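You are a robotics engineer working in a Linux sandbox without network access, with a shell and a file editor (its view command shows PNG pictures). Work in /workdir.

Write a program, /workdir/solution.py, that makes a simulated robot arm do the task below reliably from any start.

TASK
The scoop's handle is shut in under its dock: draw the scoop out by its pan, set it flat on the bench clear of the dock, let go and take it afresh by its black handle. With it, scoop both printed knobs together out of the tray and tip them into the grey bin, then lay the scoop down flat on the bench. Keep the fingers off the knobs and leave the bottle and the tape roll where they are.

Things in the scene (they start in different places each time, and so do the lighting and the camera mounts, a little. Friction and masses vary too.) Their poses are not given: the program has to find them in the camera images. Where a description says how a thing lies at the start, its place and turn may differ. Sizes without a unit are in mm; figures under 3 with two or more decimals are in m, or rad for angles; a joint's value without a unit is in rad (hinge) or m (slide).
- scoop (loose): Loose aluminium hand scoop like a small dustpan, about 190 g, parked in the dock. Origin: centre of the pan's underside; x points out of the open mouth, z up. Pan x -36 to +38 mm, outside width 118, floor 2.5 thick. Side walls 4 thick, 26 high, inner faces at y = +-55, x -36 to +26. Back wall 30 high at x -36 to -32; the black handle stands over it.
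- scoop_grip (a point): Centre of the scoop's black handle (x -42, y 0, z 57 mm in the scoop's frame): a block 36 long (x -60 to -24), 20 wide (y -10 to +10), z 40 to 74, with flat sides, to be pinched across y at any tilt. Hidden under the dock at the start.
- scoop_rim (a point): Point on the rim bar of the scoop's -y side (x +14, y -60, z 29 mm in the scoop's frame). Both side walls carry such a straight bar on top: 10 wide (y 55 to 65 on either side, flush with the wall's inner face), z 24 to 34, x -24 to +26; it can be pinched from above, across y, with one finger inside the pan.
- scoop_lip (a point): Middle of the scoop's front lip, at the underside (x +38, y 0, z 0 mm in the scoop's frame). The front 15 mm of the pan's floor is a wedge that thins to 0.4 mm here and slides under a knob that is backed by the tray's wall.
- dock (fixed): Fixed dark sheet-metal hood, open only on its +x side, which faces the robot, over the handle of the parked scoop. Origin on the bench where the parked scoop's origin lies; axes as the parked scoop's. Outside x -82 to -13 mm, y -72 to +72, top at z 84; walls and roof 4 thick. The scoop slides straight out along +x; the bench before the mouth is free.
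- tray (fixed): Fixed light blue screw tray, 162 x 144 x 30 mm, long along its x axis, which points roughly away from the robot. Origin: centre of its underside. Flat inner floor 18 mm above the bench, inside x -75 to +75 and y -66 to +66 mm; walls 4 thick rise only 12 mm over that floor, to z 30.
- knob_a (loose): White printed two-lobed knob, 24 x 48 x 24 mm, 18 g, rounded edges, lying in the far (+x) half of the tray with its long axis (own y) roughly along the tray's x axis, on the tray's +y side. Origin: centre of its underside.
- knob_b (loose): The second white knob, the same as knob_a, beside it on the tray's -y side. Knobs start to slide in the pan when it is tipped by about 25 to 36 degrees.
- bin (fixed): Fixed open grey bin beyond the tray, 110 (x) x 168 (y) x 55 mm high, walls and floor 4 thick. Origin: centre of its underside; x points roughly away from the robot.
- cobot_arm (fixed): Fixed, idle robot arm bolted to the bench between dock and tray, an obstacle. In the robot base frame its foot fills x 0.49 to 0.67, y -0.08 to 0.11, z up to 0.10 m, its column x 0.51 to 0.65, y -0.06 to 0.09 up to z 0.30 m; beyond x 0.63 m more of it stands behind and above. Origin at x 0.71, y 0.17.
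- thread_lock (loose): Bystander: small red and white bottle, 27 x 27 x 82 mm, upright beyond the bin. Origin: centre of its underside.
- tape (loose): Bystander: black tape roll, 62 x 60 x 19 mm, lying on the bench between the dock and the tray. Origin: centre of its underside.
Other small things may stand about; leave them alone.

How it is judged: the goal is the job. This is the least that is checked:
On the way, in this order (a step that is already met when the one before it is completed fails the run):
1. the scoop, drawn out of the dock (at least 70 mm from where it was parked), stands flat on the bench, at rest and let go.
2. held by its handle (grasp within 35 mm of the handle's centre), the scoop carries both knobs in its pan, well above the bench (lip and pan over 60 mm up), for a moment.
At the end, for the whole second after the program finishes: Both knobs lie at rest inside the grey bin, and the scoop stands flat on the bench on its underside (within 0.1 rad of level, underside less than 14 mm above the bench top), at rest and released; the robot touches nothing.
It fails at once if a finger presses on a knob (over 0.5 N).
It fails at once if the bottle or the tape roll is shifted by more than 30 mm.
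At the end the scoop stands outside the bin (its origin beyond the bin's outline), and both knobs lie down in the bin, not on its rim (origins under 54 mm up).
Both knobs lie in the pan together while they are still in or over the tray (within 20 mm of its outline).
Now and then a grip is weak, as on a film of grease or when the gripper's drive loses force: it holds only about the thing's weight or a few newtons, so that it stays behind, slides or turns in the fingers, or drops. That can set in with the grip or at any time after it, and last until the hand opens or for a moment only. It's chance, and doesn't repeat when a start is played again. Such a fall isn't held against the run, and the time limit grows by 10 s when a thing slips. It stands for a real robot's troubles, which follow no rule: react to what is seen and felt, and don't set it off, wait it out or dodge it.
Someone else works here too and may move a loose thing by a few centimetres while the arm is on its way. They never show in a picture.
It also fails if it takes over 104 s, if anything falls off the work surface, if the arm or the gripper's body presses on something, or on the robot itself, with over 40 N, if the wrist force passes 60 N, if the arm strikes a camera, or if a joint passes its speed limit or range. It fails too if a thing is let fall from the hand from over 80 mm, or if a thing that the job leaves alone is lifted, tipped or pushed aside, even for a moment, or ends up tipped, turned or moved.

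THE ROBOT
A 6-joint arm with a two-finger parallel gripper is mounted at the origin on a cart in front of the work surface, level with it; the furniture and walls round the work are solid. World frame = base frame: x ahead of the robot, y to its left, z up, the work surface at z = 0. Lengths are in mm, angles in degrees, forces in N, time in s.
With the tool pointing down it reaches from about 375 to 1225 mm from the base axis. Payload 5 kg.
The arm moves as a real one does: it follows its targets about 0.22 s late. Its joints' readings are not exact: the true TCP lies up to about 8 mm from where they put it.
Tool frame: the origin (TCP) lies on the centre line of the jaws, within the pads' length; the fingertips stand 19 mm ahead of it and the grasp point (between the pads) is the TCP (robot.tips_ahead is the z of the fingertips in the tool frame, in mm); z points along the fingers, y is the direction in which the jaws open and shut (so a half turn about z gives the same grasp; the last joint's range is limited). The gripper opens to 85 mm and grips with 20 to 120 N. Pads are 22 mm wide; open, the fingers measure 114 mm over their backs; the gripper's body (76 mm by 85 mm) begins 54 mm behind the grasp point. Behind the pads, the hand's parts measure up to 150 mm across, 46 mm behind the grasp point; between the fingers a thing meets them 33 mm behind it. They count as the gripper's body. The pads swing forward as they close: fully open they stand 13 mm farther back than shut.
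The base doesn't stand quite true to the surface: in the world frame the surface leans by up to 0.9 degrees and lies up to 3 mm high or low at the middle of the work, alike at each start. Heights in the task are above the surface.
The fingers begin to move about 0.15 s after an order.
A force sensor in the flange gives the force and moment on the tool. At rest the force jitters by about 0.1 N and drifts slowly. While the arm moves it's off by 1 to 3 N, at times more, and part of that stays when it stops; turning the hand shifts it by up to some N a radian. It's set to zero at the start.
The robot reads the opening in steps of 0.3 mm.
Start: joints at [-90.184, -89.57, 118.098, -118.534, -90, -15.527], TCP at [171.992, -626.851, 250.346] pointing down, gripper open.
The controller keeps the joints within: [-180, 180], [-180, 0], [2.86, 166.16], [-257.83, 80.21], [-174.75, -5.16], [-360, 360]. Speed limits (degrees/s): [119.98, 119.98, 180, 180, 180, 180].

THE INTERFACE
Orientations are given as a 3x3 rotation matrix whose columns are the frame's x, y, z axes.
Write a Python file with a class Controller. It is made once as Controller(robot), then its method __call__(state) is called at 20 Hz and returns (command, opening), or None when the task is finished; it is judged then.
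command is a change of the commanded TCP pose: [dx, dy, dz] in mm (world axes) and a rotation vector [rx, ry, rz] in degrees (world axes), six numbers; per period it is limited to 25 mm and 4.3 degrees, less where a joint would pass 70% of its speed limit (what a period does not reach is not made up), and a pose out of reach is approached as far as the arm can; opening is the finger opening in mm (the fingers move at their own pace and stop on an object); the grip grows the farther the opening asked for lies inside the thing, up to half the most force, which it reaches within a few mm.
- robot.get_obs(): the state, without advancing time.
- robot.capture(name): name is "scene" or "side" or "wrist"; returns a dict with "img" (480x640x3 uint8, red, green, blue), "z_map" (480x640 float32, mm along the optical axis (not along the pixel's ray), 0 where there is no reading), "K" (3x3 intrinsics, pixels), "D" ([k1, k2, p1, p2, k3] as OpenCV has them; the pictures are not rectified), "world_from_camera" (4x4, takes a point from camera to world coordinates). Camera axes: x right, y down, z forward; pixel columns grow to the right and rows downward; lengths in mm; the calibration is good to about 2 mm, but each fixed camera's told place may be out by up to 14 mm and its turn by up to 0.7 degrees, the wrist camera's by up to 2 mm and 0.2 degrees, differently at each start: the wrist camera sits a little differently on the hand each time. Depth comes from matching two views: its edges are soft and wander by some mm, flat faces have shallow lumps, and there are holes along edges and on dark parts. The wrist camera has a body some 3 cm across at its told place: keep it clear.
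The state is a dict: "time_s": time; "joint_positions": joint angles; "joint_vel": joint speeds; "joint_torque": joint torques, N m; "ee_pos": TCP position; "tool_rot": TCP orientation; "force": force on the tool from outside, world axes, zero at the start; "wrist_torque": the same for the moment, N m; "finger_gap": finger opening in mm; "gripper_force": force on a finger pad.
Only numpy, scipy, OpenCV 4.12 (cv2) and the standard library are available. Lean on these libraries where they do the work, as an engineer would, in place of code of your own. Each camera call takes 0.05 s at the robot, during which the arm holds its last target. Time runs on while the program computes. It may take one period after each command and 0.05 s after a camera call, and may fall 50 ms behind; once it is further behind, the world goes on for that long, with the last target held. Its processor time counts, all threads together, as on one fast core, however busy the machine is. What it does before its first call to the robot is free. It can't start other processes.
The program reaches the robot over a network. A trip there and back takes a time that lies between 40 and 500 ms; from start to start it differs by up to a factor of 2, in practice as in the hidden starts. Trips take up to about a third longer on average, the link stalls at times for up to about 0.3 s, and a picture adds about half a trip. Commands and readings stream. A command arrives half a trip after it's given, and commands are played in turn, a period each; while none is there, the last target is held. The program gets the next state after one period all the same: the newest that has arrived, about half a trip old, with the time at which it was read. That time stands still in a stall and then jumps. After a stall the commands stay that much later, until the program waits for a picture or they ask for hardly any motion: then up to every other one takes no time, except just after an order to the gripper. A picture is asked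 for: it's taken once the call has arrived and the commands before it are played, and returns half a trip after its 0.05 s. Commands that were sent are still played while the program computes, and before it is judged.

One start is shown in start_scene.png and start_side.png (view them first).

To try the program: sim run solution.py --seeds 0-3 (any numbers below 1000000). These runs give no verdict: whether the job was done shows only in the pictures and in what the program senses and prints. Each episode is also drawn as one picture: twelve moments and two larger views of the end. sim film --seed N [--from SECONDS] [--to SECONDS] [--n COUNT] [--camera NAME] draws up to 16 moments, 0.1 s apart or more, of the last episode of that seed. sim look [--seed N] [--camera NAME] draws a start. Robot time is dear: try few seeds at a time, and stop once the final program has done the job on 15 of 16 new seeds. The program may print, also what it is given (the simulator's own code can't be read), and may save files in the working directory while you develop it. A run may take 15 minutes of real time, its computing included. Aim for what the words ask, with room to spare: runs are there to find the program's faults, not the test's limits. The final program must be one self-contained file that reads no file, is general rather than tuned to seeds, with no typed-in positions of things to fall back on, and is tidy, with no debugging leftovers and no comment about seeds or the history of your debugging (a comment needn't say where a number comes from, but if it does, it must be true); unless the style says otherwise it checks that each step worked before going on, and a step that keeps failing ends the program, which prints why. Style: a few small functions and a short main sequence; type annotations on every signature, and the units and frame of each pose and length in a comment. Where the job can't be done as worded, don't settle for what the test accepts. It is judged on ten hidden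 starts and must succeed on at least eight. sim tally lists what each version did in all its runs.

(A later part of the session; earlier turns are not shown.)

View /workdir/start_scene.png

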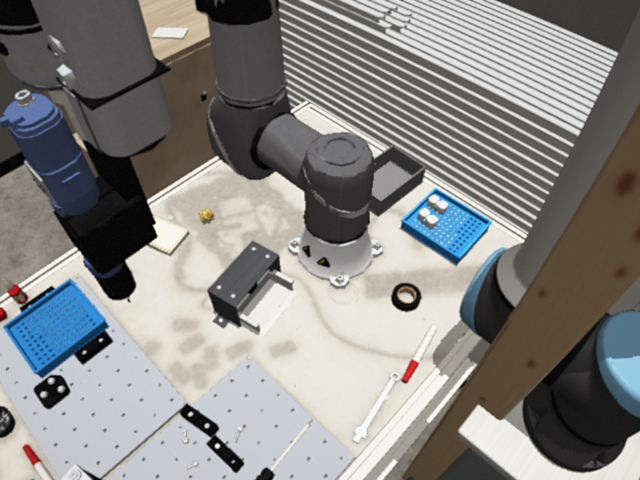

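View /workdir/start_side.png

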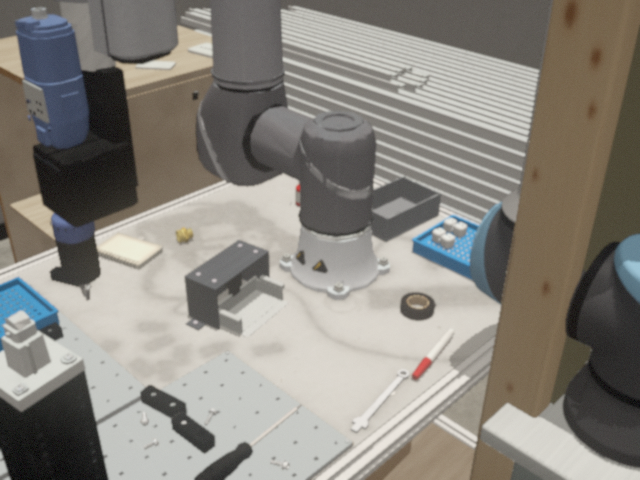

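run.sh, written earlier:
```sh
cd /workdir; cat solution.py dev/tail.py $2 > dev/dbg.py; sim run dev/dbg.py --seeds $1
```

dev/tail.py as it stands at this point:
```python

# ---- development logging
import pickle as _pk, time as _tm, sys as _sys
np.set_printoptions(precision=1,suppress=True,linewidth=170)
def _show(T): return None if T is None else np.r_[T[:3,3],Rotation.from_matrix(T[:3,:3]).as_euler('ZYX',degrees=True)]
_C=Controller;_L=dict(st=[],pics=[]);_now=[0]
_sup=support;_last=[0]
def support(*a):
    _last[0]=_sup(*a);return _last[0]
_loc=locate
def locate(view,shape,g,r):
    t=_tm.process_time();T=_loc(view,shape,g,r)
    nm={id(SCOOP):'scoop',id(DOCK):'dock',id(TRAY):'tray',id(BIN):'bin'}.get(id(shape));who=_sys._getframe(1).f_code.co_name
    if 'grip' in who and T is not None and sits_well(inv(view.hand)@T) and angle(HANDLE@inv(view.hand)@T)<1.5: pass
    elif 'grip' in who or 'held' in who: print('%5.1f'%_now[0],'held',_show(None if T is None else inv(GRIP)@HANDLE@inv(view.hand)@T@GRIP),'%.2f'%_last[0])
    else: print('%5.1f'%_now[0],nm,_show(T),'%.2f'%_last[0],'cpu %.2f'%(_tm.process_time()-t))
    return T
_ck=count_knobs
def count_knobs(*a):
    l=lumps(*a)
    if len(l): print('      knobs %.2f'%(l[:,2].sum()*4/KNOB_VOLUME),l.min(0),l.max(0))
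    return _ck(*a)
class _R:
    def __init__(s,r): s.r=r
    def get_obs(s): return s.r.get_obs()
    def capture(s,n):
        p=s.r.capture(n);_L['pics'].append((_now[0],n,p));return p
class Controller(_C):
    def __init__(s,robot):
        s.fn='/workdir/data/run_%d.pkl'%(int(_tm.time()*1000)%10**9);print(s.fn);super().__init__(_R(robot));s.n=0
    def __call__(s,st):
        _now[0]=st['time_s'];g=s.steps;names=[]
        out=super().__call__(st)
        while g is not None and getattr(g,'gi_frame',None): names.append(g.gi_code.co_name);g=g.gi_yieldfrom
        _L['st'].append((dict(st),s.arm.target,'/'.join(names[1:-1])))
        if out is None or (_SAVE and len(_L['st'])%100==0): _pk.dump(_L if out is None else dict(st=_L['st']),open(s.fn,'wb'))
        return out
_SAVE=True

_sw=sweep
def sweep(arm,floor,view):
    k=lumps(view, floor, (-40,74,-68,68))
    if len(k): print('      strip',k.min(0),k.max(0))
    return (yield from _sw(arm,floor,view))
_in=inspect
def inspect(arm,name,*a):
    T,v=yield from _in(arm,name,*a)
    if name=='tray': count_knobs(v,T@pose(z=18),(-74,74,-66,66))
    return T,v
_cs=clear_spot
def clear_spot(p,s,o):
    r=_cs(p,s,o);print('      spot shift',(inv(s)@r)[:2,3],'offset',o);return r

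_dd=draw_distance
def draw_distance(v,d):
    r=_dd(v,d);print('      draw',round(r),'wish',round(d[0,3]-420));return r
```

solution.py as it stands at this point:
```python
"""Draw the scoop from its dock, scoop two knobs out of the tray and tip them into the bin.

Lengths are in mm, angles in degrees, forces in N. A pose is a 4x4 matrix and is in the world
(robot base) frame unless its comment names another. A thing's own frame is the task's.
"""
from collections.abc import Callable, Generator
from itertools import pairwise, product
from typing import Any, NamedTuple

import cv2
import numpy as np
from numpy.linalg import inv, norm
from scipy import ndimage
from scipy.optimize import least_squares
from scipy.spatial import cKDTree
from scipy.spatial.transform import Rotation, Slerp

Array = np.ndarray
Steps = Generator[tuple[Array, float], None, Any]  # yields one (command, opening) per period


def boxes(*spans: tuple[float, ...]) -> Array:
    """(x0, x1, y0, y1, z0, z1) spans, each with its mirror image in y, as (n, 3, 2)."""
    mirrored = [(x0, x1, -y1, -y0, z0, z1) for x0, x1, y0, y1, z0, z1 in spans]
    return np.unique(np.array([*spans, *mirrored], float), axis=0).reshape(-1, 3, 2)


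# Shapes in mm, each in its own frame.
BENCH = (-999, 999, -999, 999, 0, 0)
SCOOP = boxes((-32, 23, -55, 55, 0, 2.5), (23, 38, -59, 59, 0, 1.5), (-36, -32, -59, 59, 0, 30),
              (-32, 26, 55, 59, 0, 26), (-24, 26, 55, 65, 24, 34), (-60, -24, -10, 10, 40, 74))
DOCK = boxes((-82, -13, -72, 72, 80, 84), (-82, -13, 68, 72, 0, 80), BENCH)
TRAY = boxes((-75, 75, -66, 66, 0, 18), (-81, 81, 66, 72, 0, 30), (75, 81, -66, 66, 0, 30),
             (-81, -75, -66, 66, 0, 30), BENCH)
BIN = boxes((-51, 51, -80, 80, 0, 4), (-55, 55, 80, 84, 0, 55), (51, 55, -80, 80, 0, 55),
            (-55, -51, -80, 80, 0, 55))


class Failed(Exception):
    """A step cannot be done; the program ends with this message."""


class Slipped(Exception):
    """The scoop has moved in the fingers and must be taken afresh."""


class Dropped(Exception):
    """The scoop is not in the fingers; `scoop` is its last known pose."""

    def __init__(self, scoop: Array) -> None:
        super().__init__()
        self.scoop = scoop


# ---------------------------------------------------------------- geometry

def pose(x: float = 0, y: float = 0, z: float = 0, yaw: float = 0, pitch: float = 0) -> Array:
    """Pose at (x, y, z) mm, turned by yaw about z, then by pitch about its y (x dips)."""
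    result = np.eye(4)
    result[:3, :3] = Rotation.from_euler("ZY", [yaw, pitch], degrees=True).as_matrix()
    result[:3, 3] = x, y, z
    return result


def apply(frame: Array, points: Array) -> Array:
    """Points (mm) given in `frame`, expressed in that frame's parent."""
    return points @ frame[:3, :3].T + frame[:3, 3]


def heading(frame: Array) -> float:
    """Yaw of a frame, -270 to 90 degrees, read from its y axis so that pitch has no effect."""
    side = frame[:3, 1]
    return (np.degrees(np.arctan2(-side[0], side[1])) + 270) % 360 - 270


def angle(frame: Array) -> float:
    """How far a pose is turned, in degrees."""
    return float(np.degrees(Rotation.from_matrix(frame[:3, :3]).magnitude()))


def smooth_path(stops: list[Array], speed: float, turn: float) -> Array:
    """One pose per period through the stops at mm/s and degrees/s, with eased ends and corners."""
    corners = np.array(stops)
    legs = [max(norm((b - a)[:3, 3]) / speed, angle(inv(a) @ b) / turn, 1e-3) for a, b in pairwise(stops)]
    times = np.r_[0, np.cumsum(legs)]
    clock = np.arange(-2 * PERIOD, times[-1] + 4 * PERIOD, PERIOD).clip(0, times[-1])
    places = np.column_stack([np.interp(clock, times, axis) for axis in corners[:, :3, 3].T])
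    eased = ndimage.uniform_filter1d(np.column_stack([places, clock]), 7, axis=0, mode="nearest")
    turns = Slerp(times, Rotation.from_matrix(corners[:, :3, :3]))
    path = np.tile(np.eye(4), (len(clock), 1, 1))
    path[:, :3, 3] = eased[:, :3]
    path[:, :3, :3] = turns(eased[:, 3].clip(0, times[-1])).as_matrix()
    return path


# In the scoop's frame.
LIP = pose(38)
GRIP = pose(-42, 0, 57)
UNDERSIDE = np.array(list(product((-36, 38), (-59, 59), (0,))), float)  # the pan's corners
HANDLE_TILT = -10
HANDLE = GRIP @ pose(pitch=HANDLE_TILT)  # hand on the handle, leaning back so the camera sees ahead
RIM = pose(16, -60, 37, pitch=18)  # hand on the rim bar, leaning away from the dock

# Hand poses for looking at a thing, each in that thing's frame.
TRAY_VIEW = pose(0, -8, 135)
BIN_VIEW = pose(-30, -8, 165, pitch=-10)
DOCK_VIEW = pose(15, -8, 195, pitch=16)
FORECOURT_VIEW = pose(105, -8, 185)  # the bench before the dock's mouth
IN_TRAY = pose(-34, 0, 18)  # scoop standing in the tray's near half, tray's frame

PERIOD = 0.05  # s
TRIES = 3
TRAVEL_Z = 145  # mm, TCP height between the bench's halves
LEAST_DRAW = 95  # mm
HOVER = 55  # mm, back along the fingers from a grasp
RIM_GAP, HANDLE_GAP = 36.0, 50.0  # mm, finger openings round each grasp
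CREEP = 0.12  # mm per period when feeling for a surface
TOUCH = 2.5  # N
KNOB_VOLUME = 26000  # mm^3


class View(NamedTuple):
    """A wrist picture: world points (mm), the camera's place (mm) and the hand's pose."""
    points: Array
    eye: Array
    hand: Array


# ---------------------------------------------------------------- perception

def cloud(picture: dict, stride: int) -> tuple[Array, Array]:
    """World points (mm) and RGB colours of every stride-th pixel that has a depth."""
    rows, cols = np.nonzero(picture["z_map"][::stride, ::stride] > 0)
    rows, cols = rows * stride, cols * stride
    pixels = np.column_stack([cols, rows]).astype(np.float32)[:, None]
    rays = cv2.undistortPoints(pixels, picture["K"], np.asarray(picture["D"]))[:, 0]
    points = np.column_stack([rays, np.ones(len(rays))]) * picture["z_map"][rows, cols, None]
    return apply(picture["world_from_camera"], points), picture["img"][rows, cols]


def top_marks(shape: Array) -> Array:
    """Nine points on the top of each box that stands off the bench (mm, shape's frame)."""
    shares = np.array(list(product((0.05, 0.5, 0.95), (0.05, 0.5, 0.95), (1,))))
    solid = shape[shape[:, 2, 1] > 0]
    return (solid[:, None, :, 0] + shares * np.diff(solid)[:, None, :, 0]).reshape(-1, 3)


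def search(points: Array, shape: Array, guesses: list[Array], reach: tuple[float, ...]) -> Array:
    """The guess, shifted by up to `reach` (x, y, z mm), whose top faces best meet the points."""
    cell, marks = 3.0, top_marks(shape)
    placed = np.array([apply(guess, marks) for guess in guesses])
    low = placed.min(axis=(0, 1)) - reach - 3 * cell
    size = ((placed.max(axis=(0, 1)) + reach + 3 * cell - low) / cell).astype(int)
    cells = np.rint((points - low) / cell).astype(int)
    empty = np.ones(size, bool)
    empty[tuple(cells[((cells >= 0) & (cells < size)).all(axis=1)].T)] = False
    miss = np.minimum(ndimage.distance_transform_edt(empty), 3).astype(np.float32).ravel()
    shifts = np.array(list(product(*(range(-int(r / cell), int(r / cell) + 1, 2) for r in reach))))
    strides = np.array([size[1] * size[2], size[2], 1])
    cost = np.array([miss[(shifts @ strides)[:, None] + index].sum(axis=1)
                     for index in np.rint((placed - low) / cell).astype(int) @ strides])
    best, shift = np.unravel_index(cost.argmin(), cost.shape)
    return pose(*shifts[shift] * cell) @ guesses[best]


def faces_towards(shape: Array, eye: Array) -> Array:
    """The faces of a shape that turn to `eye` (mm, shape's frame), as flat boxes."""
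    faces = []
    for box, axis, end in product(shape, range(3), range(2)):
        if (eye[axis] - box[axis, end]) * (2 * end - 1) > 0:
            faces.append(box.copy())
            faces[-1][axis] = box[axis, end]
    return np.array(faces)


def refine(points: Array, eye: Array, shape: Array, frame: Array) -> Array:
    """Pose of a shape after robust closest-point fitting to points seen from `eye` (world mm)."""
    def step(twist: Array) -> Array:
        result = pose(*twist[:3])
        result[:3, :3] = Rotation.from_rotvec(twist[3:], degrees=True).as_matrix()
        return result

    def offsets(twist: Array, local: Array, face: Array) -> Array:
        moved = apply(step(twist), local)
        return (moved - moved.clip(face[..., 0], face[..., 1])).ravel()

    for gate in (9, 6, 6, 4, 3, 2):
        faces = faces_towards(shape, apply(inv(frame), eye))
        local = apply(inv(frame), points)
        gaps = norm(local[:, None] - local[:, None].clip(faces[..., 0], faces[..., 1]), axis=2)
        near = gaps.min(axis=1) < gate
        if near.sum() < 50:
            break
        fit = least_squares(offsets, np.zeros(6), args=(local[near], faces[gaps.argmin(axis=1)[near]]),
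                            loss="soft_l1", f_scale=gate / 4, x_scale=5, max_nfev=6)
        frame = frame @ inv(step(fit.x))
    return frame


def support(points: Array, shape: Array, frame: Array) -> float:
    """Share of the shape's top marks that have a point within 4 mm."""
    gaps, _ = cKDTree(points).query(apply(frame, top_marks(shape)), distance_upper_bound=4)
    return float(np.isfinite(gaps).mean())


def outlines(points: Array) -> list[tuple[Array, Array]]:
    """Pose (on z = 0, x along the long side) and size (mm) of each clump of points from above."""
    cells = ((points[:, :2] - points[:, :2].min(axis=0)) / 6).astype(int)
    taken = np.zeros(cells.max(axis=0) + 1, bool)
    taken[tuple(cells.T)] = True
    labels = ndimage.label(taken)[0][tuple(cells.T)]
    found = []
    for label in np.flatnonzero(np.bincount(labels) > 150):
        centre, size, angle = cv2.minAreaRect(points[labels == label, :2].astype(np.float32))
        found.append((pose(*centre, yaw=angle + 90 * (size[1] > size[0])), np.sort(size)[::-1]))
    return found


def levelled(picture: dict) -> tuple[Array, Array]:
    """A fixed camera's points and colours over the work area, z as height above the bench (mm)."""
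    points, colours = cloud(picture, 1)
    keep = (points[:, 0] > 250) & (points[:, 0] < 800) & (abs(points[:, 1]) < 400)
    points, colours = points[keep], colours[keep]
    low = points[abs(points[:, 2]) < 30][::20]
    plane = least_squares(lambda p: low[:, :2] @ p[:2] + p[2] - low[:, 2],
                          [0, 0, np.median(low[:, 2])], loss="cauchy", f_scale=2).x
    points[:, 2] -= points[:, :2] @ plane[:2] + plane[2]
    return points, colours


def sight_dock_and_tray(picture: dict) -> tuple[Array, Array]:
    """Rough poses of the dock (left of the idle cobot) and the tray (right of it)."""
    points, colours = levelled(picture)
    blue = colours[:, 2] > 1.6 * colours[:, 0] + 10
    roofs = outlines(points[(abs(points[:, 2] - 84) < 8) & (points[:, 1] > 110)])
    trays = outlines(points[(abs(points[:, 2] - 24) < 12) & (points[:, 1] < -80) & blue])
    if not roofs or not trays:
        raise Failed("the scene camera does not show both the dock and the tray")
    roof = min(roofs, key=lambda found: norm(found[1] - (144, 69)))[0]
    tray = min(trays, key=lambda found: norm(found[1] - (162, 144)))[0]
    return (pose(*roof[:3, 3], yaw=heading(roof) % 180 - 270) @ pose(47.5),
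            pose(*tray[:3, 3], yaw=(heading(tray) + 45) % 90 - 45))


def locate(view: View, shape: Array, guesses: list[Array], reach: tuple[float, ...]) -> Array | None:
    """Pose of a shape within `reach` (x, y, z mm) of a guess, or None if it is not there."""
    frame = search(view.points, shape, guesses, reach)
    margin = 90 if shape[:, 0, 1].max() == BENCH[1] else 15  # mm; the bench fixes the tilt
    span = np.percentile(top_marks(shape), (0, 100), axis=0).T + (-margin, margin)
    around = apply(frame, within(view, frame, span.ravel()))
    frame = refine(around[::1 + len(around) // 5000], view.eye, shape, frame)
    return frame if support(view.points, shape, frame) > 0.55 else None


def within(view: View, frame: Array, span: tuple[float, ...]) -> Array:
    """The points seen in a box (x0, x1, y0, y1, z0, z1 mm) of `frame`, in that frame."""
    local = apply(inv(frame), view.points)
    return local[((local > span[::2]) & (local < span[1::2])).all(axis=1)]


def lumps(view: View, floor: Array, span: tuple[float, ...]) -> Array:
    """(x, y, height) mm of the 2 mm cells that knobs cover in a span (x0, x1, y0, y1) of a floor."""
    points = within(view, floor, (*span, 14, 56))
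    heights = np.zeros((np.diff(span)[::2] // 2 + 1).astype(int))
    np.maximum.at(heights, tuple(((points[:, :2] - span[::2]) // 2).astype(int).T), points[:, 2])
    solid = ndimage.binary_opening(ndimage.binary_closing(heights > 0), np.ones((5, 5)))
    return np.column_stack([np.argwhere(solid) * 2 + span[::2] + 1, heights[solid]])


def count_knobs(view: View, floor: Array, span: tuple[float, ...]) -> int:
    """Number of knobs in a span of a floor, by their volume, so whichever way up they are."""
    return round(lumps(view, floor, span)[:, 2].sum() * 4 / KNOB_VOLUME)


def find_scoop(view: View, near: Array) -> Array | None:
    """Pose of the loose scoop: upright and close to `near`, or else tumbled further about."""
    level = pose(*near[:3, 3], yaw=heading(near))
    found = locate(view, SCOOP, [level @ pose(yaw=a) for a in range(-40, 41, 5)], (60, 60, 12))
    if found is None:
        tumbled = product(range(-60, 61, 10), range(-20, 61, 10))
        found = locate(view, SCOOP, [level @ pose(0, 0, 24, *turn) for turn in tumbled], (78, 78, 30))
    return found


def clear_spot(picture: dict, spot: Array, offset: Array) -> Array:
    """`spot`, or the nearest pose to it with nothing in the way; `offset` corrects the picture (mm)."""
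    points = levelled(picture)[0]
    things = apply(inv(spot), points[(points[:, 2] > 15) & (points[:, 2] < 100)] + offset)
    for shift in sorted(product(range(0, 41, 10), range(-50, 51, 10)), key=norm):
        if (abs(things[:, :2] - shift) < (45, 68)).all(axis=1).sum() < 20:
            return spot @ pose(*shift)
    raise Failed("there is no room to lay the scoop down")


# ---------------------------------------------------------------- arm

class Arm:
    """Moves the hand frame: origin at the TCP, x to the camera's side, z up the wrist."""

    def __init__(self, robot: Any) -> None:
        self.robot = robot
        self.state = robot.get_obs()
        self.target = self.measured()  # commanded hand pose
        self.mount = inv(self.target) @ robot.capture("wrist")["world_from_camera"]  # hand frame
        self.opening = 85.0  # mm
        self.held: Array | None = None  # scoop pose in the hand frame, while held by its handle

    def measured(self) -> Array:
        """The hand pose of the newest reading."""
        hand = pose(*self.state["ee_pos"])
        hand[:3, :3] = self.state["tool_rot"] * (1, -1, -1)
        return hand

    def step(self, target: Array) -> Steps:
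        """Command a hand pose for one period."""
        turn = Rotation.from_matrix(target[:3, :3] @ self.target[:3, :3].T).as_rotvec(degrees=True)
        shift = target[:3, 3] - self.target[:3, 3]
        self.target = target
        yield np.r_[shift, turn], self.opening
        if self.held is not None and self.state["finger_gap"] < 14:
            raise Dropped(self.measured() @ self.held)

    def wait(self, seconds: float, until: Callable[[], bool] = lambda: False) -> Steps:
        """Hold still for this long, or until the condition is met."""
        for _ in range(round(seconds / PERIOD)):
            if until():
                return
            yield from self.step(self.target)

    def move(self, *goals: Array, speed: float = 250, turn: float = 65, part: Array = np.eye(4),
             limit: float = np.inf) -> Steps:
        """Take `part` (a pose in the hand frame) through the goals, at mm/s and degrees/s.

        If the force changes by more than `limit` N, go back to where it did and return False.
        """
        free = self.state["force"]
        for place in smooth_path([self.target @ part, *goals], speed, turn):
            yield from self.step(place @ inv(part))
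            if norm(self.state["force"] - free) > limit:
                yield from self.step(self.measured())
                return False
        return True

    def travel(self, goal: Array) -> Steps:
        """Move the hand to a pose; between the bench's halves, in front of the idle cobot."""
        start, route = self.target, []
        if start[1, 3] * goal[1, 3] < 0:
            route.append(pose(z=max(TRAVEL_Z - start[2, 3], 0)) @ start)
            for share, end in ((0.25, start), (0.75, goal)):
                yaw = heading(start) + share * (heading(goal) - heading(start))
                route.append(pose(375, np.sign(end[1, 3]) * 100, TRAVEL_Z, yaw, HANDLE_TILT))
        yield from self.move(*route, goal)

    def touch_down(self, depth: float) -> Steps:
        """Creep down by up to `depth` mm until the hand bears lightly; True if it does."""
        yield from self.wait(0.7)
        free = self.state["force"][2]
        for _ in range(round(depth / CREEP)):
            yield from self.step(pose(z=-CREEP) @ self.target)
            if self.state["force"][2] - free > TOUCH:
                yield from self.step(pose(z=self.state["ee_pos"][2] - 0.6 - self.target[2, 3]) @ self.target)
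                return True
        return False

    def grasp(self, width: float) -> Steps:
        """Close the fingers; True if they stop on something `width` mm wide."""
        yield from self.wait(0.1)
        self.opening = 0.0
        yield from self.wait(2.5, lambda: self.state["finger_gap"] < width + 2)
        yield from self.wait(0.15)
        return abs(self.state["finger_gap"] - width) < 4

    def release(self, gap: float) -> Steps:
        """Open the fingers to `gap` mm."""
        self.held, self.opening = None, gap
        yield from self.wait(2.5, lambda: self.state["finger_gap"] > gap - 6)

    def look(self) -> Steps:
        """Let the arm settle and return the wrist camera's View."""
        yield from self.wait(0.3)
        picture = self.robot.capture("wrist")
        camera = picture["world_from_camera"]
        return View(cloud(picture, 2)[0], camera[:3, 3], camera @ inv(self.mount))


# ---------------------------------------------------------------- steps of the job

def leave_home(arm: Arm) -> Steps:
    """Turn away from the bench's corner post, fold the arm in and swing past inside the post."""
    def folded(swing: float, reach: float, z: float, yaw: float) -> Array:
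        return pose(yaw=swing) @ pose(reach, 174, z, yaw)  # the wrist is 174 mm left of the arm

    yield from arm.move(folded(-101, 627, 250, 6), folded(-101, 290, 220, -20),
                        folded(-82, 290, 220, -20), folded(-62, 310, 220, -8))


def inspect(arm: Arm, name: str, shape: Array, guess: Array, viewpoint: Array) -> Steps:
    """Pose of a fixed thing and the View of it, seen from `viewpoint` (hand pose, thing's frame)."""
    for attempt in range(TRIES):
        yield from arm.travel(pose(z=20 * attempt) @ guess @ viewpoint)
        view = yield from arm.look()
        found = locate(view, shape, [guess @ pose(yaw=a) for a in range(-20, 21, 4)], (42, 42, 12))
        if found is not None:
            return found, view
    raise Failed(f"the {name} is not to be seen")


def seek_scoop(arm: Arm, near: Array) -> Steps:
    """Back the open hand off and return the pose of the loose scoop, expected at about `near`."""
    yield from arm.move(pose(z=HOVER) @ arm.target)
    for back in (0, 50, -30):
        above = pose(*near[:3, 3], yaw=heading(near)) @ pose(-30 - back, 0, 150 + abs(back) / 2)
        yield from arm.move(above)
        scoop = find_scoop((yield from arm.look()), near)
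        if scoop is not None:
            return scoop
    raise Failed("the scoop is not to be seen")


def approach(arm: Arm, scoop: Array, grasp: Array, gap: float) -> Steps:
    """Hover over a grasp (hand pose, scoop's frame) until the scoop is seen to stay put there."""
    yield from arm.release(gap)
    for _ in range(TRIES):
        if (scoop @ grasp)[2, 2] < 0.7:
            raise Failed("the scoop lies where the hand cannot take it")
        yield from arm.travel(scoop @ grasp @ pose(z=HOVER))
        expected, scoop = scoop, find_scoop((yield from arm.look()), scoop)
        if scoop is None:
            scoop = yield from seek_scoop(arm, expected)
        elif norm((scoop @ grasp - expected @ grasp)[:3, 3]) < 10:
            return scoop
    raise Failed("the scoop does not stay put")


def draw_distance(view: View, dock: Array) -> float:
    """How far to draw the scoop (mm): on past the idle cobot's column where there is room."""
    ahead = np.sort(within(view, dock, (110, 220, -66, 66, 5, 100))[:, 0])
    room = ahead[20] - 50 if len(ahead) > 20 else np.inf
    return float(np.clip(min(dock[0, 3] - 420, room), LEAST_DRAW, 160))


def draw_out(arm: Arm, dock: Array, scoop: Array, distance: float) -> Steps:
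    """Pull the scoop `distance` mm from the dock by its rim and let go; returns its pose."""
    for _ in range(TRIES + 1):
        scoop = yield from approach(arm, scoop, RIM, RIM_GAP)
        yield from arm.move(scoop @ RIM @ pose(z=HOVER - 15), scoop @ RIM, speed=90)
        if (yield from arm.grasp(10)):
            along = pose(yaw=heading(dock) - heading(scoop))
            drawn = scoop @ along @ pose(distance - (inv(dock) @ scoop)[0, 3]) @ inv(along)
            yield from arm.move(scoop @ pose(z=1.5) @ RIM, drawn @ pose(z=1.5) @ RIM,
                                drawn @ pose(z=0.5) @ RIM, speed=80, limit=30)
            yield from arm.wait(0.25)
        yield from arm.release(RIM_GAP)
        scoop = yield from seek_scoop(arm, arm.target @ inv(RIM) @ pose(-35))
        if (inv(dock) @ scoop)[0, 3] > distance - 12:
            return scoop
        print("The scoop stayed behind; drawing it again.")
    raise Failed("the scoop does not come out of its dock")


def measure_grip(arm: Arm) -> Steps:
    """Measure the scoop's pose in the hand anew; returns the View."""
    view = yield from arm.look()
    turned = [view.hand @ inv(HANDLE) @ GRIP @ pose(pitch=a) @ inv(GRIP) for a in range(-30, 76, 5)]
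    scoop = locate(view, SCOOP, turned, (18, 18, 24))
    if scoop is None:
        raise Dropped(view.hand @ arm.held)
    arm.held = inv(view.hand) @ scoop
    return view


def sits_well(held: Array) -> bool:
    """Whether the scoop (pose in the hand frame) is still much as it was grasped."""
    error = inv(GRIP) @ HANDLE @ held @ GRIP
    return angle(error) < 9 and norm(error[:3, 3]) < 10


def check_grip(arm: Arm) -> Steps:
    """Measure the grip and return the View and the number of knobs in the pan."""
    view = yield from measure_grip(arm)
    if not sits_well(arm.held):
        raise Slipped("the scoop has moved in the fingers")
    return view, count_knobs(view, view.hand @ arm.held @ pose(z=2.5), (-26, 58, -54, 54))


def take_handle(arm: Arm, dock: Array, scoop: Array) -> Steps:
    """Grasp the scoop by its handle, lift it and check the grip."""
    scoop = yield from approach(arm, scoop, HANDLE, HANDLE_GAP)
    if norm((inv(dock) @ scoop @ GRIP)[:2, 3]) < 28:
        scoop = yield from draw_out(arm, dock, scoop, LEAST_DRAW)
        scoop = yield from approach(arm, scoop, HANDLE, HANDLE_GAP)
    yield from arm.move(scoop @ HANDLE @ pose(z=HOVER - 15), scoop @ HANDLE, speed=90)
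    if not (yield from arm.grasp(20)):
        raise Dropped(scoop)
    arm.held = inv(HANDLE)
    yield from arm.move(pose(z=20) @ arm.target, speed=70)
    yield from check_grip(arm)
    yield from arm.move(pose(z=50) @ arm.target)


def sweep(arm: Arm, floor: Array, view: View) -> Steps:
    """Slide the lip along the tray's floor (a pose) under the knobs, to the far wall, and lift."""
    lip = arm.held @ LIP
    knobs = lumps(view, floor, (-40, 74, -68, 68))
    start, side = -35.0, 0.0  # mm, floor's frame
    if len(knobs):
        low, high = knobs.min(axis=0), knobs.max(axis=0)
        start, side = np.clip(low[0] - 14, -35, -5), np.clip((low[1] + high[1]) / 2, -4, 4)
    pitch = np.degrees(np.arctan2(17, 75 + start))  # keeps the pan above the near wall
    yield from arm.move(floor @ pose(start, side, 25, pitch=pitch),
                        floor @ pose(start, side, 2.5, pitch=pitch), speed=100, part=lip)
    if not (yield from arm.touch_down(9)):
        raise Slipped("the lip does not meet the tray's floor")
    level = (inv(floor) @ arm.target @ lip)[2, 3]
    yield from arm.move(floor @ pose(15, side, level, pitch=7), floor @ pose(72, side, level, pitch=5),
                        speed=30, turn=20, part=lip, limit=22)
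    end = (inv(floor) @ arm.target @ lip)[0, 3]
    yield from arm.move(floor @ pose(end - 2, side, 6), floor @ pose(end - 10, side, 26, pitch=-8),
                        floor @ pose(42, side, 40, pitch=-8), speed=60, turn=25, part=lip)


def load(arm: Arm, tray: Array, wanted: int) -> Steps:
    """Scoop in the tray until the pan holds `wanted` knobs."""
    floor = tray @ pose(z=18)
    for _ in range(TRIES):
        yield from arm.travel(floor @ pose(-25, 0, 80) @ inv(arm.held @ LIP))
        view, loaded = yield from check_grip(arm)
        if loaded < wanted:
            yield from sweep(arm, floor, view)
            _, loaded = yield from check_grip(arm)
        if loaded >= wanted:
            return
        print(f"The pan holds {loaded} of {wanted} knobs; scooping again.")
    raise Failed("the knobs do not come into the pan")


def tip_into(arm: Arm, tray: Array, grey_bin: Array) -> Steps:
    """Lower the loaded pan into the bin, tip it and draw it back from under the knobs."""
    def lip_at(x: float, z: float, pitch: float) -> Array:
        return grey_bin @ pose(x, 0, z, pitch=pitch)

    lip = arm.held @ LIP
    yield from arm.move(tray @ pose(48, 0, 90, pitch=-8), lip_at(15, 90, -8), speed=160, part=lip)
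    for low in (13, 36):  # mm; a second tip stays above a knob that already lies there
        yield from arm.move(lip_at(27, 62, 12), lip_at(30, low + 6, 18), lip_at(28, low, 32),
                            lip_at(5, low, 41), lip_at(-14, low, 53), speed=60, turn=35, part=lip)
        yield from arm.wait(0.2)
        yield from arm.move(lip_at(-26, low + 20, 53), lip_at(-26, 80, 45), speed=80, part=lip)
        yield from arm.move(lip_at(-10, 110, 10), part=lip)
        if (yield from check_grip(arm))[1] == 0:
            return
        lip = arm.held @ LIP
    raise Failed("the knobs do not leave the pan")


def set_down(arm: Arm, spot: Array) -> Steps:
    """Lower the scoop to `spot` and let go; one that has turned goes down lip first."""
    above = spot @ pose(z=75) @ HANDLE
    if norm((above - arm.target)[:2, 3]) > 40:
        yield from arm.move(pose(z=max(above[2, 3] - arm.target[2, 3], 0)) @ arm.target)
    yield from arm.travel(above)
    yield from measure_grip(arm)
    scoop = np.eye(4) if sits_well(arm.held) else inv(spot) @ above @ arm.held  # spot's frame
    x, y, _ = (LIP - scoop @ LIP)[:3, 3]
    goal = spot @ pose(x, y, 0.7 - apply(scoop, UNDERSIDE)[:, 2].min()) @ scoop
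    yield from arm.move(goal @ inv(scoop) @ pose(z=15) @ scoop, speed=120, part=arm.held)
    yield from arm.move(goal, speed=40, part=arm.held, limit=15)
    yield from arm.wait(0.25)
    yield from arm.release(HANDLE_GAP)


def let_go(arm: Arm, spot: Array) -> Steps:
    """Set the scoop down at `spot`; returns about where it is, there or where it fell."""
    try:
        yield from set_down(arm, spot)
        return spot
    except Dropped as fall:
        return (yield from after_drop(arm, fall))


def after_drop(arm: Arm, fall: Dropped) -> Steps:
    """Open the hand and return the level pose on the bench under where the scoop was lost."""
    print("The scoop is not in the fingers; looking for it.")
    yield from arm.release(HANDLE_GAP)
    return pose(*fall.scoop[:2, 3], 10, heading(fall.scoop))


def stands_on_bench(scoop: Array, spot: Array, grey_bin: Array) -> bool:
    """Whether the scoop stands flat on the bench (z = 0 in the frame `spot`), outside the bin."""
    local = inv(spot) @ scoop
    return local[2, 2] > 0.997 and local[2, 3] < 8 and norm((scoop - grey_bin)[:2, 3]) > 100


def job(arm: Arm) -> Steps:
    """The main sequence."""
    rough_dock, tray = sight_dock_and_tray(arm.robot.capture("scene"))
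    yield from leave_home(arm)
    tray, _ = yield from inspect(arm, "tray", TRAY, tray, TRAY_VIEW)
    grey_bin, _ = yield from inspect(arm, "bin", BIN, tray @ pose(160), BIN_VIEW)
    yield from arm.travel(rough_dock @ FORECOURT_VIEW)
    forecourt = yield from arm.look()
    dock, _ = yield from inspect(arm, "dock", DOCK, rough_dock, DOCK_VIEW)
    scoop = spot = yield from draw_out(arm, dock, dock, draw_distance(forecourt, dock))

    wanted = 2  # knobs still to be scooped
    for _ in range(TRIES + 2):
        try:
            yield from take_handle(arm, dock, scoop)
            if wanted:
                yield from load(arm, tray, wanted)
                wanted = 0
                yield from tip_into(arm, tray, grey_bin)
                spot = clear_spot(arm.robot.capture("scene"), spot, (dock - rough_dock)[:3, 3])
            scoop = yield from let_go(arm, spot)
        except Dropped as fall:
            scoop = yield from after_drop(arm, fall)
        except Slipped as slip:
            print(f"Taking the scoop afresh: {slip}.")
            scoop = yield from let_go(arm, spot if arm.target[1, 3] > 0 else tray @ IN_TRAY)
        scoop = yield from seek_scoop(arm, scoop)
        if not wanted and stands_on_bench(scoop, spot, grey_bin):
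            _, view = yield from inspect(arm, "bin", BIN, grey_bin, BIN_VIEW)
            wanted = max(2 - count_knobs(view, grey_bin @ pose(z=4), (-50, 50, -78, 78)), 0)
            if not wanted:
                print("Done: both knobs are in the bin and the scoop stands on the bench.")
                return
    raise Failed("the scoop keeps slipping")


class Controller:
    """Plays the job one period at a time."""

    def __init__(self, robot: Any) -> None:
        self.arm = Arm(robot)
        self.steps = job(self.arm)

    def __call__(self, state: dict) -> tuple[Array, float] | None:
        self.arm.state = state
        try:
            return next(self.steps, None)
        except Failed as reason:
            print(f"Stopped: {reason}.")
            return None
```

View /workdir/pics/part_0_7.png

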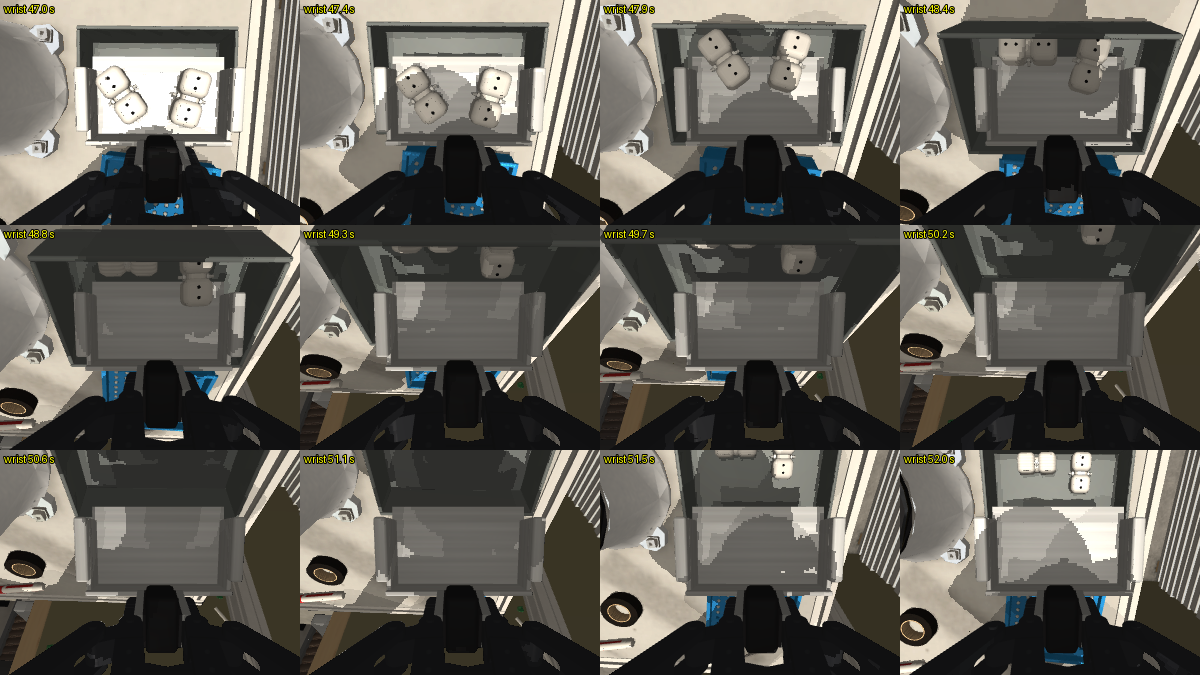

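```bash
cd /workdir; python3 - <<'E'
s=open('solution.py').read()
def rep(a,b):
    global s
    assert a in s,a
    s=s.replace(a,b)
def between(a,b,new):
    global s
    s=s[:s.index(a)]+new+s[s.index(b):]
between("def pose(","def apply(",'''def pose(x: float = 0, y: float = 0, z: float = 0,
         yaw: float = 0, pitch: float = 0, roll: float = 0) -> Array:
    """Pose at (x, y, z) mm, turned about z, then its own y (pitch dips x), then its own x."""
    result = np.eye(4)
    result[:3, :3] = Rotation.from_euler("ZYX", [yaw, pitch, roll], degrees=True).as_matrix()
    result[:3, 3] = x, y, z
    return result


''')
rep("GRIP = pose(-42, 0, 57)","GRIP = pose(-42, 0, 62)  # where the fingertips end level with the handle's underside")
rep('''def locate(view: View, shape: Array, guesses: list[Array], reach: tuple[float, ...]) -> Array | None:''','''def locate(view: View, shape: Array, guesses: list[Array], reach: tuple[float, ...],
           least_support: float = 0.55) -> Array | None:''')
rep("support(view.points, shape, frame) > 0.55","support(view.points, shape, frame) > least_support")
between("def find_scoop","def clear_spot",'''def find_scoop(view: View, near: Array) -> Array | None:
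    """Pose of the loose scoop: upright and close to `near`, or else tumbled further about."""
    level = pose(*near[:3, 3], yaw=heading(near))
    upright = [level @ pose(yaw=yaw) for yaw in range(-40, 41, 5)]
    found = locate(view, SCOOP, upright, (60, 60, 12), least_support=0.78)
    if found is None:
        turns = product(range(-48, 49, 12), range(-24, 61, 12), (-12, 0, 12))
        found = locate(view, SCOOP, [level @ pose(0, 0, 18, *turn) for turn in turns], (66, 66, 30))
    return found


''')
between("        start, route = self.target, []","    def touch_down",'''        start, route = self.target, []
        for y in (100, -100) if start[1, 3] > goal[1, 3] else (-100, 100):
            if (y - start[1, 3]) * (goal[1, 3] - y) > 0:
                share = (y - start[1, 3]) / (goal[1, 3] - start[1, 3])
                yaw = heading(start) + share * (heading(goal) - heading(start))
                route.append(pose(375, y, TRAVEL_Z, yaw, HANDLE_TILT))
        if route:
            route.insert(0, pose(z=max(TRAVEL_Z - start[2, 3], 0)) @ start)
        yield from self.move(*route, goal)

''')
between("    for back in (0, 50, -30):","    raise Failed(\"the scoop is not to be seen\")",'''    for ahead in (0, -90, 60):
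        place = pose(*near[:3, 3], yaw=heading(near)) @ pose(ahead)
        yield from arm.move(place @ pose(-30, 0, 150 + abs(ahead) / 3))
        scoop = find_scoop((yield from arm.look()), place)
        if scoop is not None:
            return scoop
''')
between("def draw_distance","def measure_grip",'''def draw_target(view: View, dock: Array) -> Array:
    """Where to draw the scoop (x, y mm, dock's frame): past the cobot's column, clear of things."""
    things = within(view, dock, (62, 230, -100, 100, 6, 100))
    wish = dock[0, 3] - 420
    options = product(range(LEAST_DRAW, 161, 5), range(-20, 21, 5))
    for x, y in sorted(options, key=lambda option: abs(option[0] - wish) + 2 * abs(option[1])):
        if ((things[:, 0] < x + 52) & (abs(things[:, 1] - y) < 72)).sum() < 20:
            return np.array([x, y])
    return np.array([LEAST_DRAW, 0])


def draw_out(arm: Arm, dock: Array, scoop: Array, target: Array) -> Steps:
    """Pull the scoop by its rim to `target` (x, y mm, dock's frame), let go and return its pose."""
    for _ in range(TRIES + 1):
        scoop = yield from approach(arm, scoop, RIM, RIM_GAP)
        yield from arm.move(scoop @ RIM @ pose(z=HOVER - 15), scoop @ RIM, speed=90)
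        if (yield from arm.grasp(10)):
            along = scoop @ pose(yaw=heading(dock) - heading(scoop))  # the dock's axes at the scoop
            x, y = target - (inv(dock) @ scoop)[:2, 3]
            slides = (0, 0, 1.5), (min(x, 28), 0, 1.5), (min(x, 55), y, 1.5), (x, y, 1.5), (x, y, 0.5)
            yield from arm.move(*(along @ pose(*slide) @ inv(along) @ scoop @ RIM for slide in slides),
                                speed=80, limit=30)
            yield from arm.wait(0.25)
        yield from arm.release(RIM_GAP)
        scoop = yield from seek_scoop(arm, arm.target @ inv(RIM) @ pose(-15))
        if (inv(dock) @ scoop)[0, 3] > target[0] - 12:
            return scoop
        print("The scoop stayed behind; drawing it again.")
    raise Failed("the scoop does not come out of its dock")


''')
rep("draw_out(arm, dock, scoop, LEAST_DRAW)","draw_out(arm, dock, scoop, np.array([LEAST_DRAW, 0]))")
rep("draw_distance(forecourt","draw_target(forecourt")
rep('''        raise Slipped("the scoop has moved in the fingers")
''','''        raise Slipped("the scoop has moved in the fingers")
    if arm.state["gripper_force"] < 35:
        raise Slipped("the grip is weak")
''')
rep("lip_at(15, 90, -8), speed=160","lip_at(25, 90, -8), speed=160")
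rep('''arm.move(lip_at(27, 62, 12), lip_at(30, low + 6, 18), lip_at(28, low, 32),
                            lip_at(5, low, 41), lip_at(-14, low, 53), speed=60, turn=35, part=lip)''','''arm.move(lip_at(33, 68, 0), lip_at(33, low + 24, 3), lip_at(31, low + 4, 18),
                            lip_at(28, low, 32), lip_at(5, low, 41), lip_at(-14, low, 53),
                            speed=70, turn=35, part=lip)''')
open('solution.py','w').write(s)
t=open('dev/tail.py').read()
t=t.replace("def locate(view,shape,g,r):","def locate(view,shape,g,r,**k):").replace("_loc(view,shape,g,r)","_loc(view,shape,g,r,**k)")
t=t.replace("_dd=draw_distance\ndef draw_distance","_dd=draw_target\ndef draw_target").replace("round(r),'wish'","r,'wish'")
open('dev/tail.py','w').write(t)
E
cat > dev/inject.py <<'E'

# fault injection: open the fingers briefly at a chosen phase
_D=Controller
class Controller(_D):
    def __call__(s,st):
        out=super().__call__(st)
        if out is None: return None
        name=_L['st'][-1][2];s.c=getattr(s,'c',[0]*len(PLAN));op=out[1]
        for i,(key,delay,dur,gap) in enumerate(PLAN):
            if key in name or s.c[i]>=delay: s.c[i]+=1
            if delay<s.c[i]<=delay+dur:
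                op=max(op,gap)
                if s.c[i]==delay+1: print('%5.1f INJECT'%st['time_s'],key,gap)
        return out[0],op
E
echo "PLAN=[('draw_out/move',25,22,25),('load/travel',32,6,26),('set_down/travel',50,6,26)]" | cat dev/inject.py - > dev/i1.py
echo "PLAN=[('tip_into',62,6,26)]" | cat dev/inject.py - > dev/i2.py
echo "PLAN=[('sweep/move',105,6,26)]" | cat dev/inject.py - > dev/i3.py
rm data/run_*; sh dev/run.sh 0 dev/i1.py; sh dev/run.sh 8 dev/i2.py; sh dev/run.sh 9 dev/i3.py
```

```text
seed 0: ran (76.57 s, 2.48 s of it while the program computed)
  peaks (forces smoothed over 0.04 s; joint_speed as a share of its limit): {'wrist_N': 13.08, 'joint_speed': 0.54}
  printed:
    /workdir/data/run_218700464.pkl
      5.2 tray [ 494.2 -239.9   10.    -6.    -1.1   -0.8] 0.84 cpu 0.14
          knobs 1.96 [ 11. -41.   0.] [67.  39.  26.3]
      6.8 bin [ 688.5 -214.2   13.3    2.4   -1.    -1. ] 1.00 cpu 0.18
     12.1 dock [589.  244.5   7.2 173.7   1.2   0.6] 0.89 cpu 0.18
          draw [160  20] wish 169
     13.6 scoop [584.1 249.5   6.4 172.3   1.2   0.4] 0.82 cpu 0.22
     16.0 INJECT draw_out/move 25
     20.5 scoop None 0.36 cpu 0.14
     20.5 scoop None 0.46 cpu 0.65
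     22.1 scoop [584.7 248.1   6.6 172.3   1.3   0.7] 0.85 cpu 0.22
    The scoop stayed behind; drawing it again.
     23.9 scoop [583.5 249.9   6.5 171.6   1.4   0.4] 0.86 cpu 0.21
     31.0 scoop [429.7 241.5   3.8 171.8   1.2   0.7] 0.94 cpu 0.22
     32.5 scoop [429.5 241.6   3.3 171.6   1.3   0.7] 0.96 cpu 0.12
     38.1 INJECT load/travel 26
    The scoop is not in the fingers; looking for it.
     41.1 scoop [366.4 -46.2   6.  -83.1  -1.3   1.1] 0.85 cpu 0.20
     42.4 scoop [366.7 -45.4   6.3 -82.7  -1.1   1.2] 0.94 cpu 0.14
          strip [  7.  -43.   14.1] [35.  37.  27.2]
          knobs 1.96 [ -7. -37.   0.] [39.  41.  26.1]
          spot shift [0. 0.] offset [14.3  6.1  7.2]
     67.3 INJECT set_down/travel 26
    The scoop is not in the fingers; looking for it.
     70.7 scoop None 0.54 cpu 0.18
     70.7 scoop None 0.49 cpu 0.69
     72.5 scoop None 0.40 cpu 0.16
     72.5 scoop None 0.39 cpu 0.51
     74.3 scoop None 0.39 cpu 0.14
     74.3 scoop None 0.29 cpu 0.63
    Stopped: the scoop is not to be seen.
seed 0 drawn, picture: /workdir/pics/film_17_0.png
1 run
seed 8: ran (104.72 s, 1.54 s of it while the program computed)
  peaks (forces smoothed over 0.04 s; joint_speed as a share of its limit): {'wrist_N': 9.37, 'joint_speed': 0.56}
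  printed:
    /workdir/data/run_218838873.pkl
      5.4 tray [ 432.7 -195.8    8.1    2.8   -0.9   -1.2] 0.91 cpu 0.20
          knobs 1.99 [ 13. -43.   0.] [69.  39.  26.6]
      6.9 bin [ 643.3 -204.    12.5   -1.7   -1.1   -1.1] 0.93 cpu 0.24
     12.4 dock [511.8 215.3   5.8 179.5   1.2   0.4] 1.00 cpu 0.11
          draw [95  0] wish 92
     13.9 scoop [511.6 218.5   4.9 179.2   1.3   0.3] 0.86 cpu 0.16
     19.8 scoop [422.6 215.1   3.7 179.8   1.1   0.6] 0.94 cpu 0.16
     21.5 scoop [422.7 214.9   3.3 179.    1.2   0.6] 0.96 cpu 0.21
          strip [ 11. -39.   0.] [37.  35.  26.2]
          knobs 1.95 [ -7.  -39.   14.1] [39.  41.  26.1]
     40.8 INJECT tip_into 26
    The scoop is not in the fingers; looking for it.
     44.2 scoop [ 641.7 -204.6   20.8   -2.9    5.7   -1. ] 0.94 cpu 0.21
     45.3 scoop [ 641.4 -204.6   20.7   -3.2    5.7   -1.1] 0.94 cpu 0.20
          knobs 2.25 [  3. -45.   0.] [55.  43.  32.7]
     57.2 scoop [422.2 215.3   3.7 179.8   1.1   0.5] 0.94 cpu 0.23
     61.3 bin [ 643.7 -203.4   12.4   -1.9   -1.1   -1. ] 1.00 cpu 0.16
     65.5 scoop [421.7 215.2   3.3 179.5   1.3   0.7] 0.94 cpu 0.15
    The pan holds 0 of 2 knobs; scooping again.
    The pan holds 0 of 2 knobs; scooping again.
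    The pan holds 0 of 2 knobs; scooping again.
    Stopped: the knobs do not come into the pan.
seed 8 drawn, picture: /workdir/pics/film_18_8.png
1 run
seed 9: ran (67.87 s, 1.14 s of it while the program computed)
  peaks (forces smoothed over 0.04 s; joint_speed as a share of its limit): {'wrist_N': 32.55, 'joint_speed': 0.54}
  printed:
    /workdir/data/run_219056283.pkl
      5.3 tray [ 465.5 -228.6   10.1    3.    -1.1   -1.2] 0.93 cpu 0.17
          knobs 1.95 [ 13.  -41.   14.4] [61.  41.  26.7]
      6.8 bin [ 645.4 -203.    13.7    4.5   -1.1   -1.1] 1.00 cpu 0.16
     12.3 dock [538.3 230.    7.1 171.8   1.    0.3] 0.85 cpu 0.17
          draw [120   5] wish 118
     13.8 scoop [539.1 228.1   5.8 173.5   1.3   0.2] 0.82 cpu 0.19
     20.0 scoop [420.4 242.2   4.6 173.7   0.9   0.5] 0.96 cpu 0.20
     21.5 scoop [420.4 242.    4.2 173.4   1.    0.5] 0.94 cpu 0.22
          strip [ 11. -41.   0.] [37.  37.  27.6]
     36.8 INJECT sweep/move 26
     37.2 held [  9.4   0.7 -30.9  -1.1   7.6  -0.2] 0.92
    Taking the scoop afresh: the scoop has moved in the fingers.
    The scoop is not in the fingers; looking for it.
     39.7 scoop [ 475.8 -227.8   28.8   17.4   -1.    -1.4] 0.97 cpu 0.14
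     40.9 scoop [ 475.5 -227.8   28.6   17.6   -0.9   -1.3] 0.94 cpu 0.24
          knobs 1.96 [ -9. -33.  14.] [37.  43.  26.2]
          knobs 1.98 [-11.  -33.   14.3] [37.  43.  26.1]
          spot shift [-0.  0.] offset [ 8.5 -2.5  7.1]
     61.9 scoop [419.5 242.6   4.6 173.7   1.    0.4] 0.94 cpu 0.17
     66.0 bin [ 645.7 -202.7   13.7    4.6   -1.1   -1.2] 0.98 cpu 0.16
          knobs 1.83 [ -5. -37.  14.] [49. 41. 26.]
    Done: both knobs are in the bin and the scoop stands on the bench.
seed 9 drawn, picture: /workdir/pics/film_19_9.png
1 run
```

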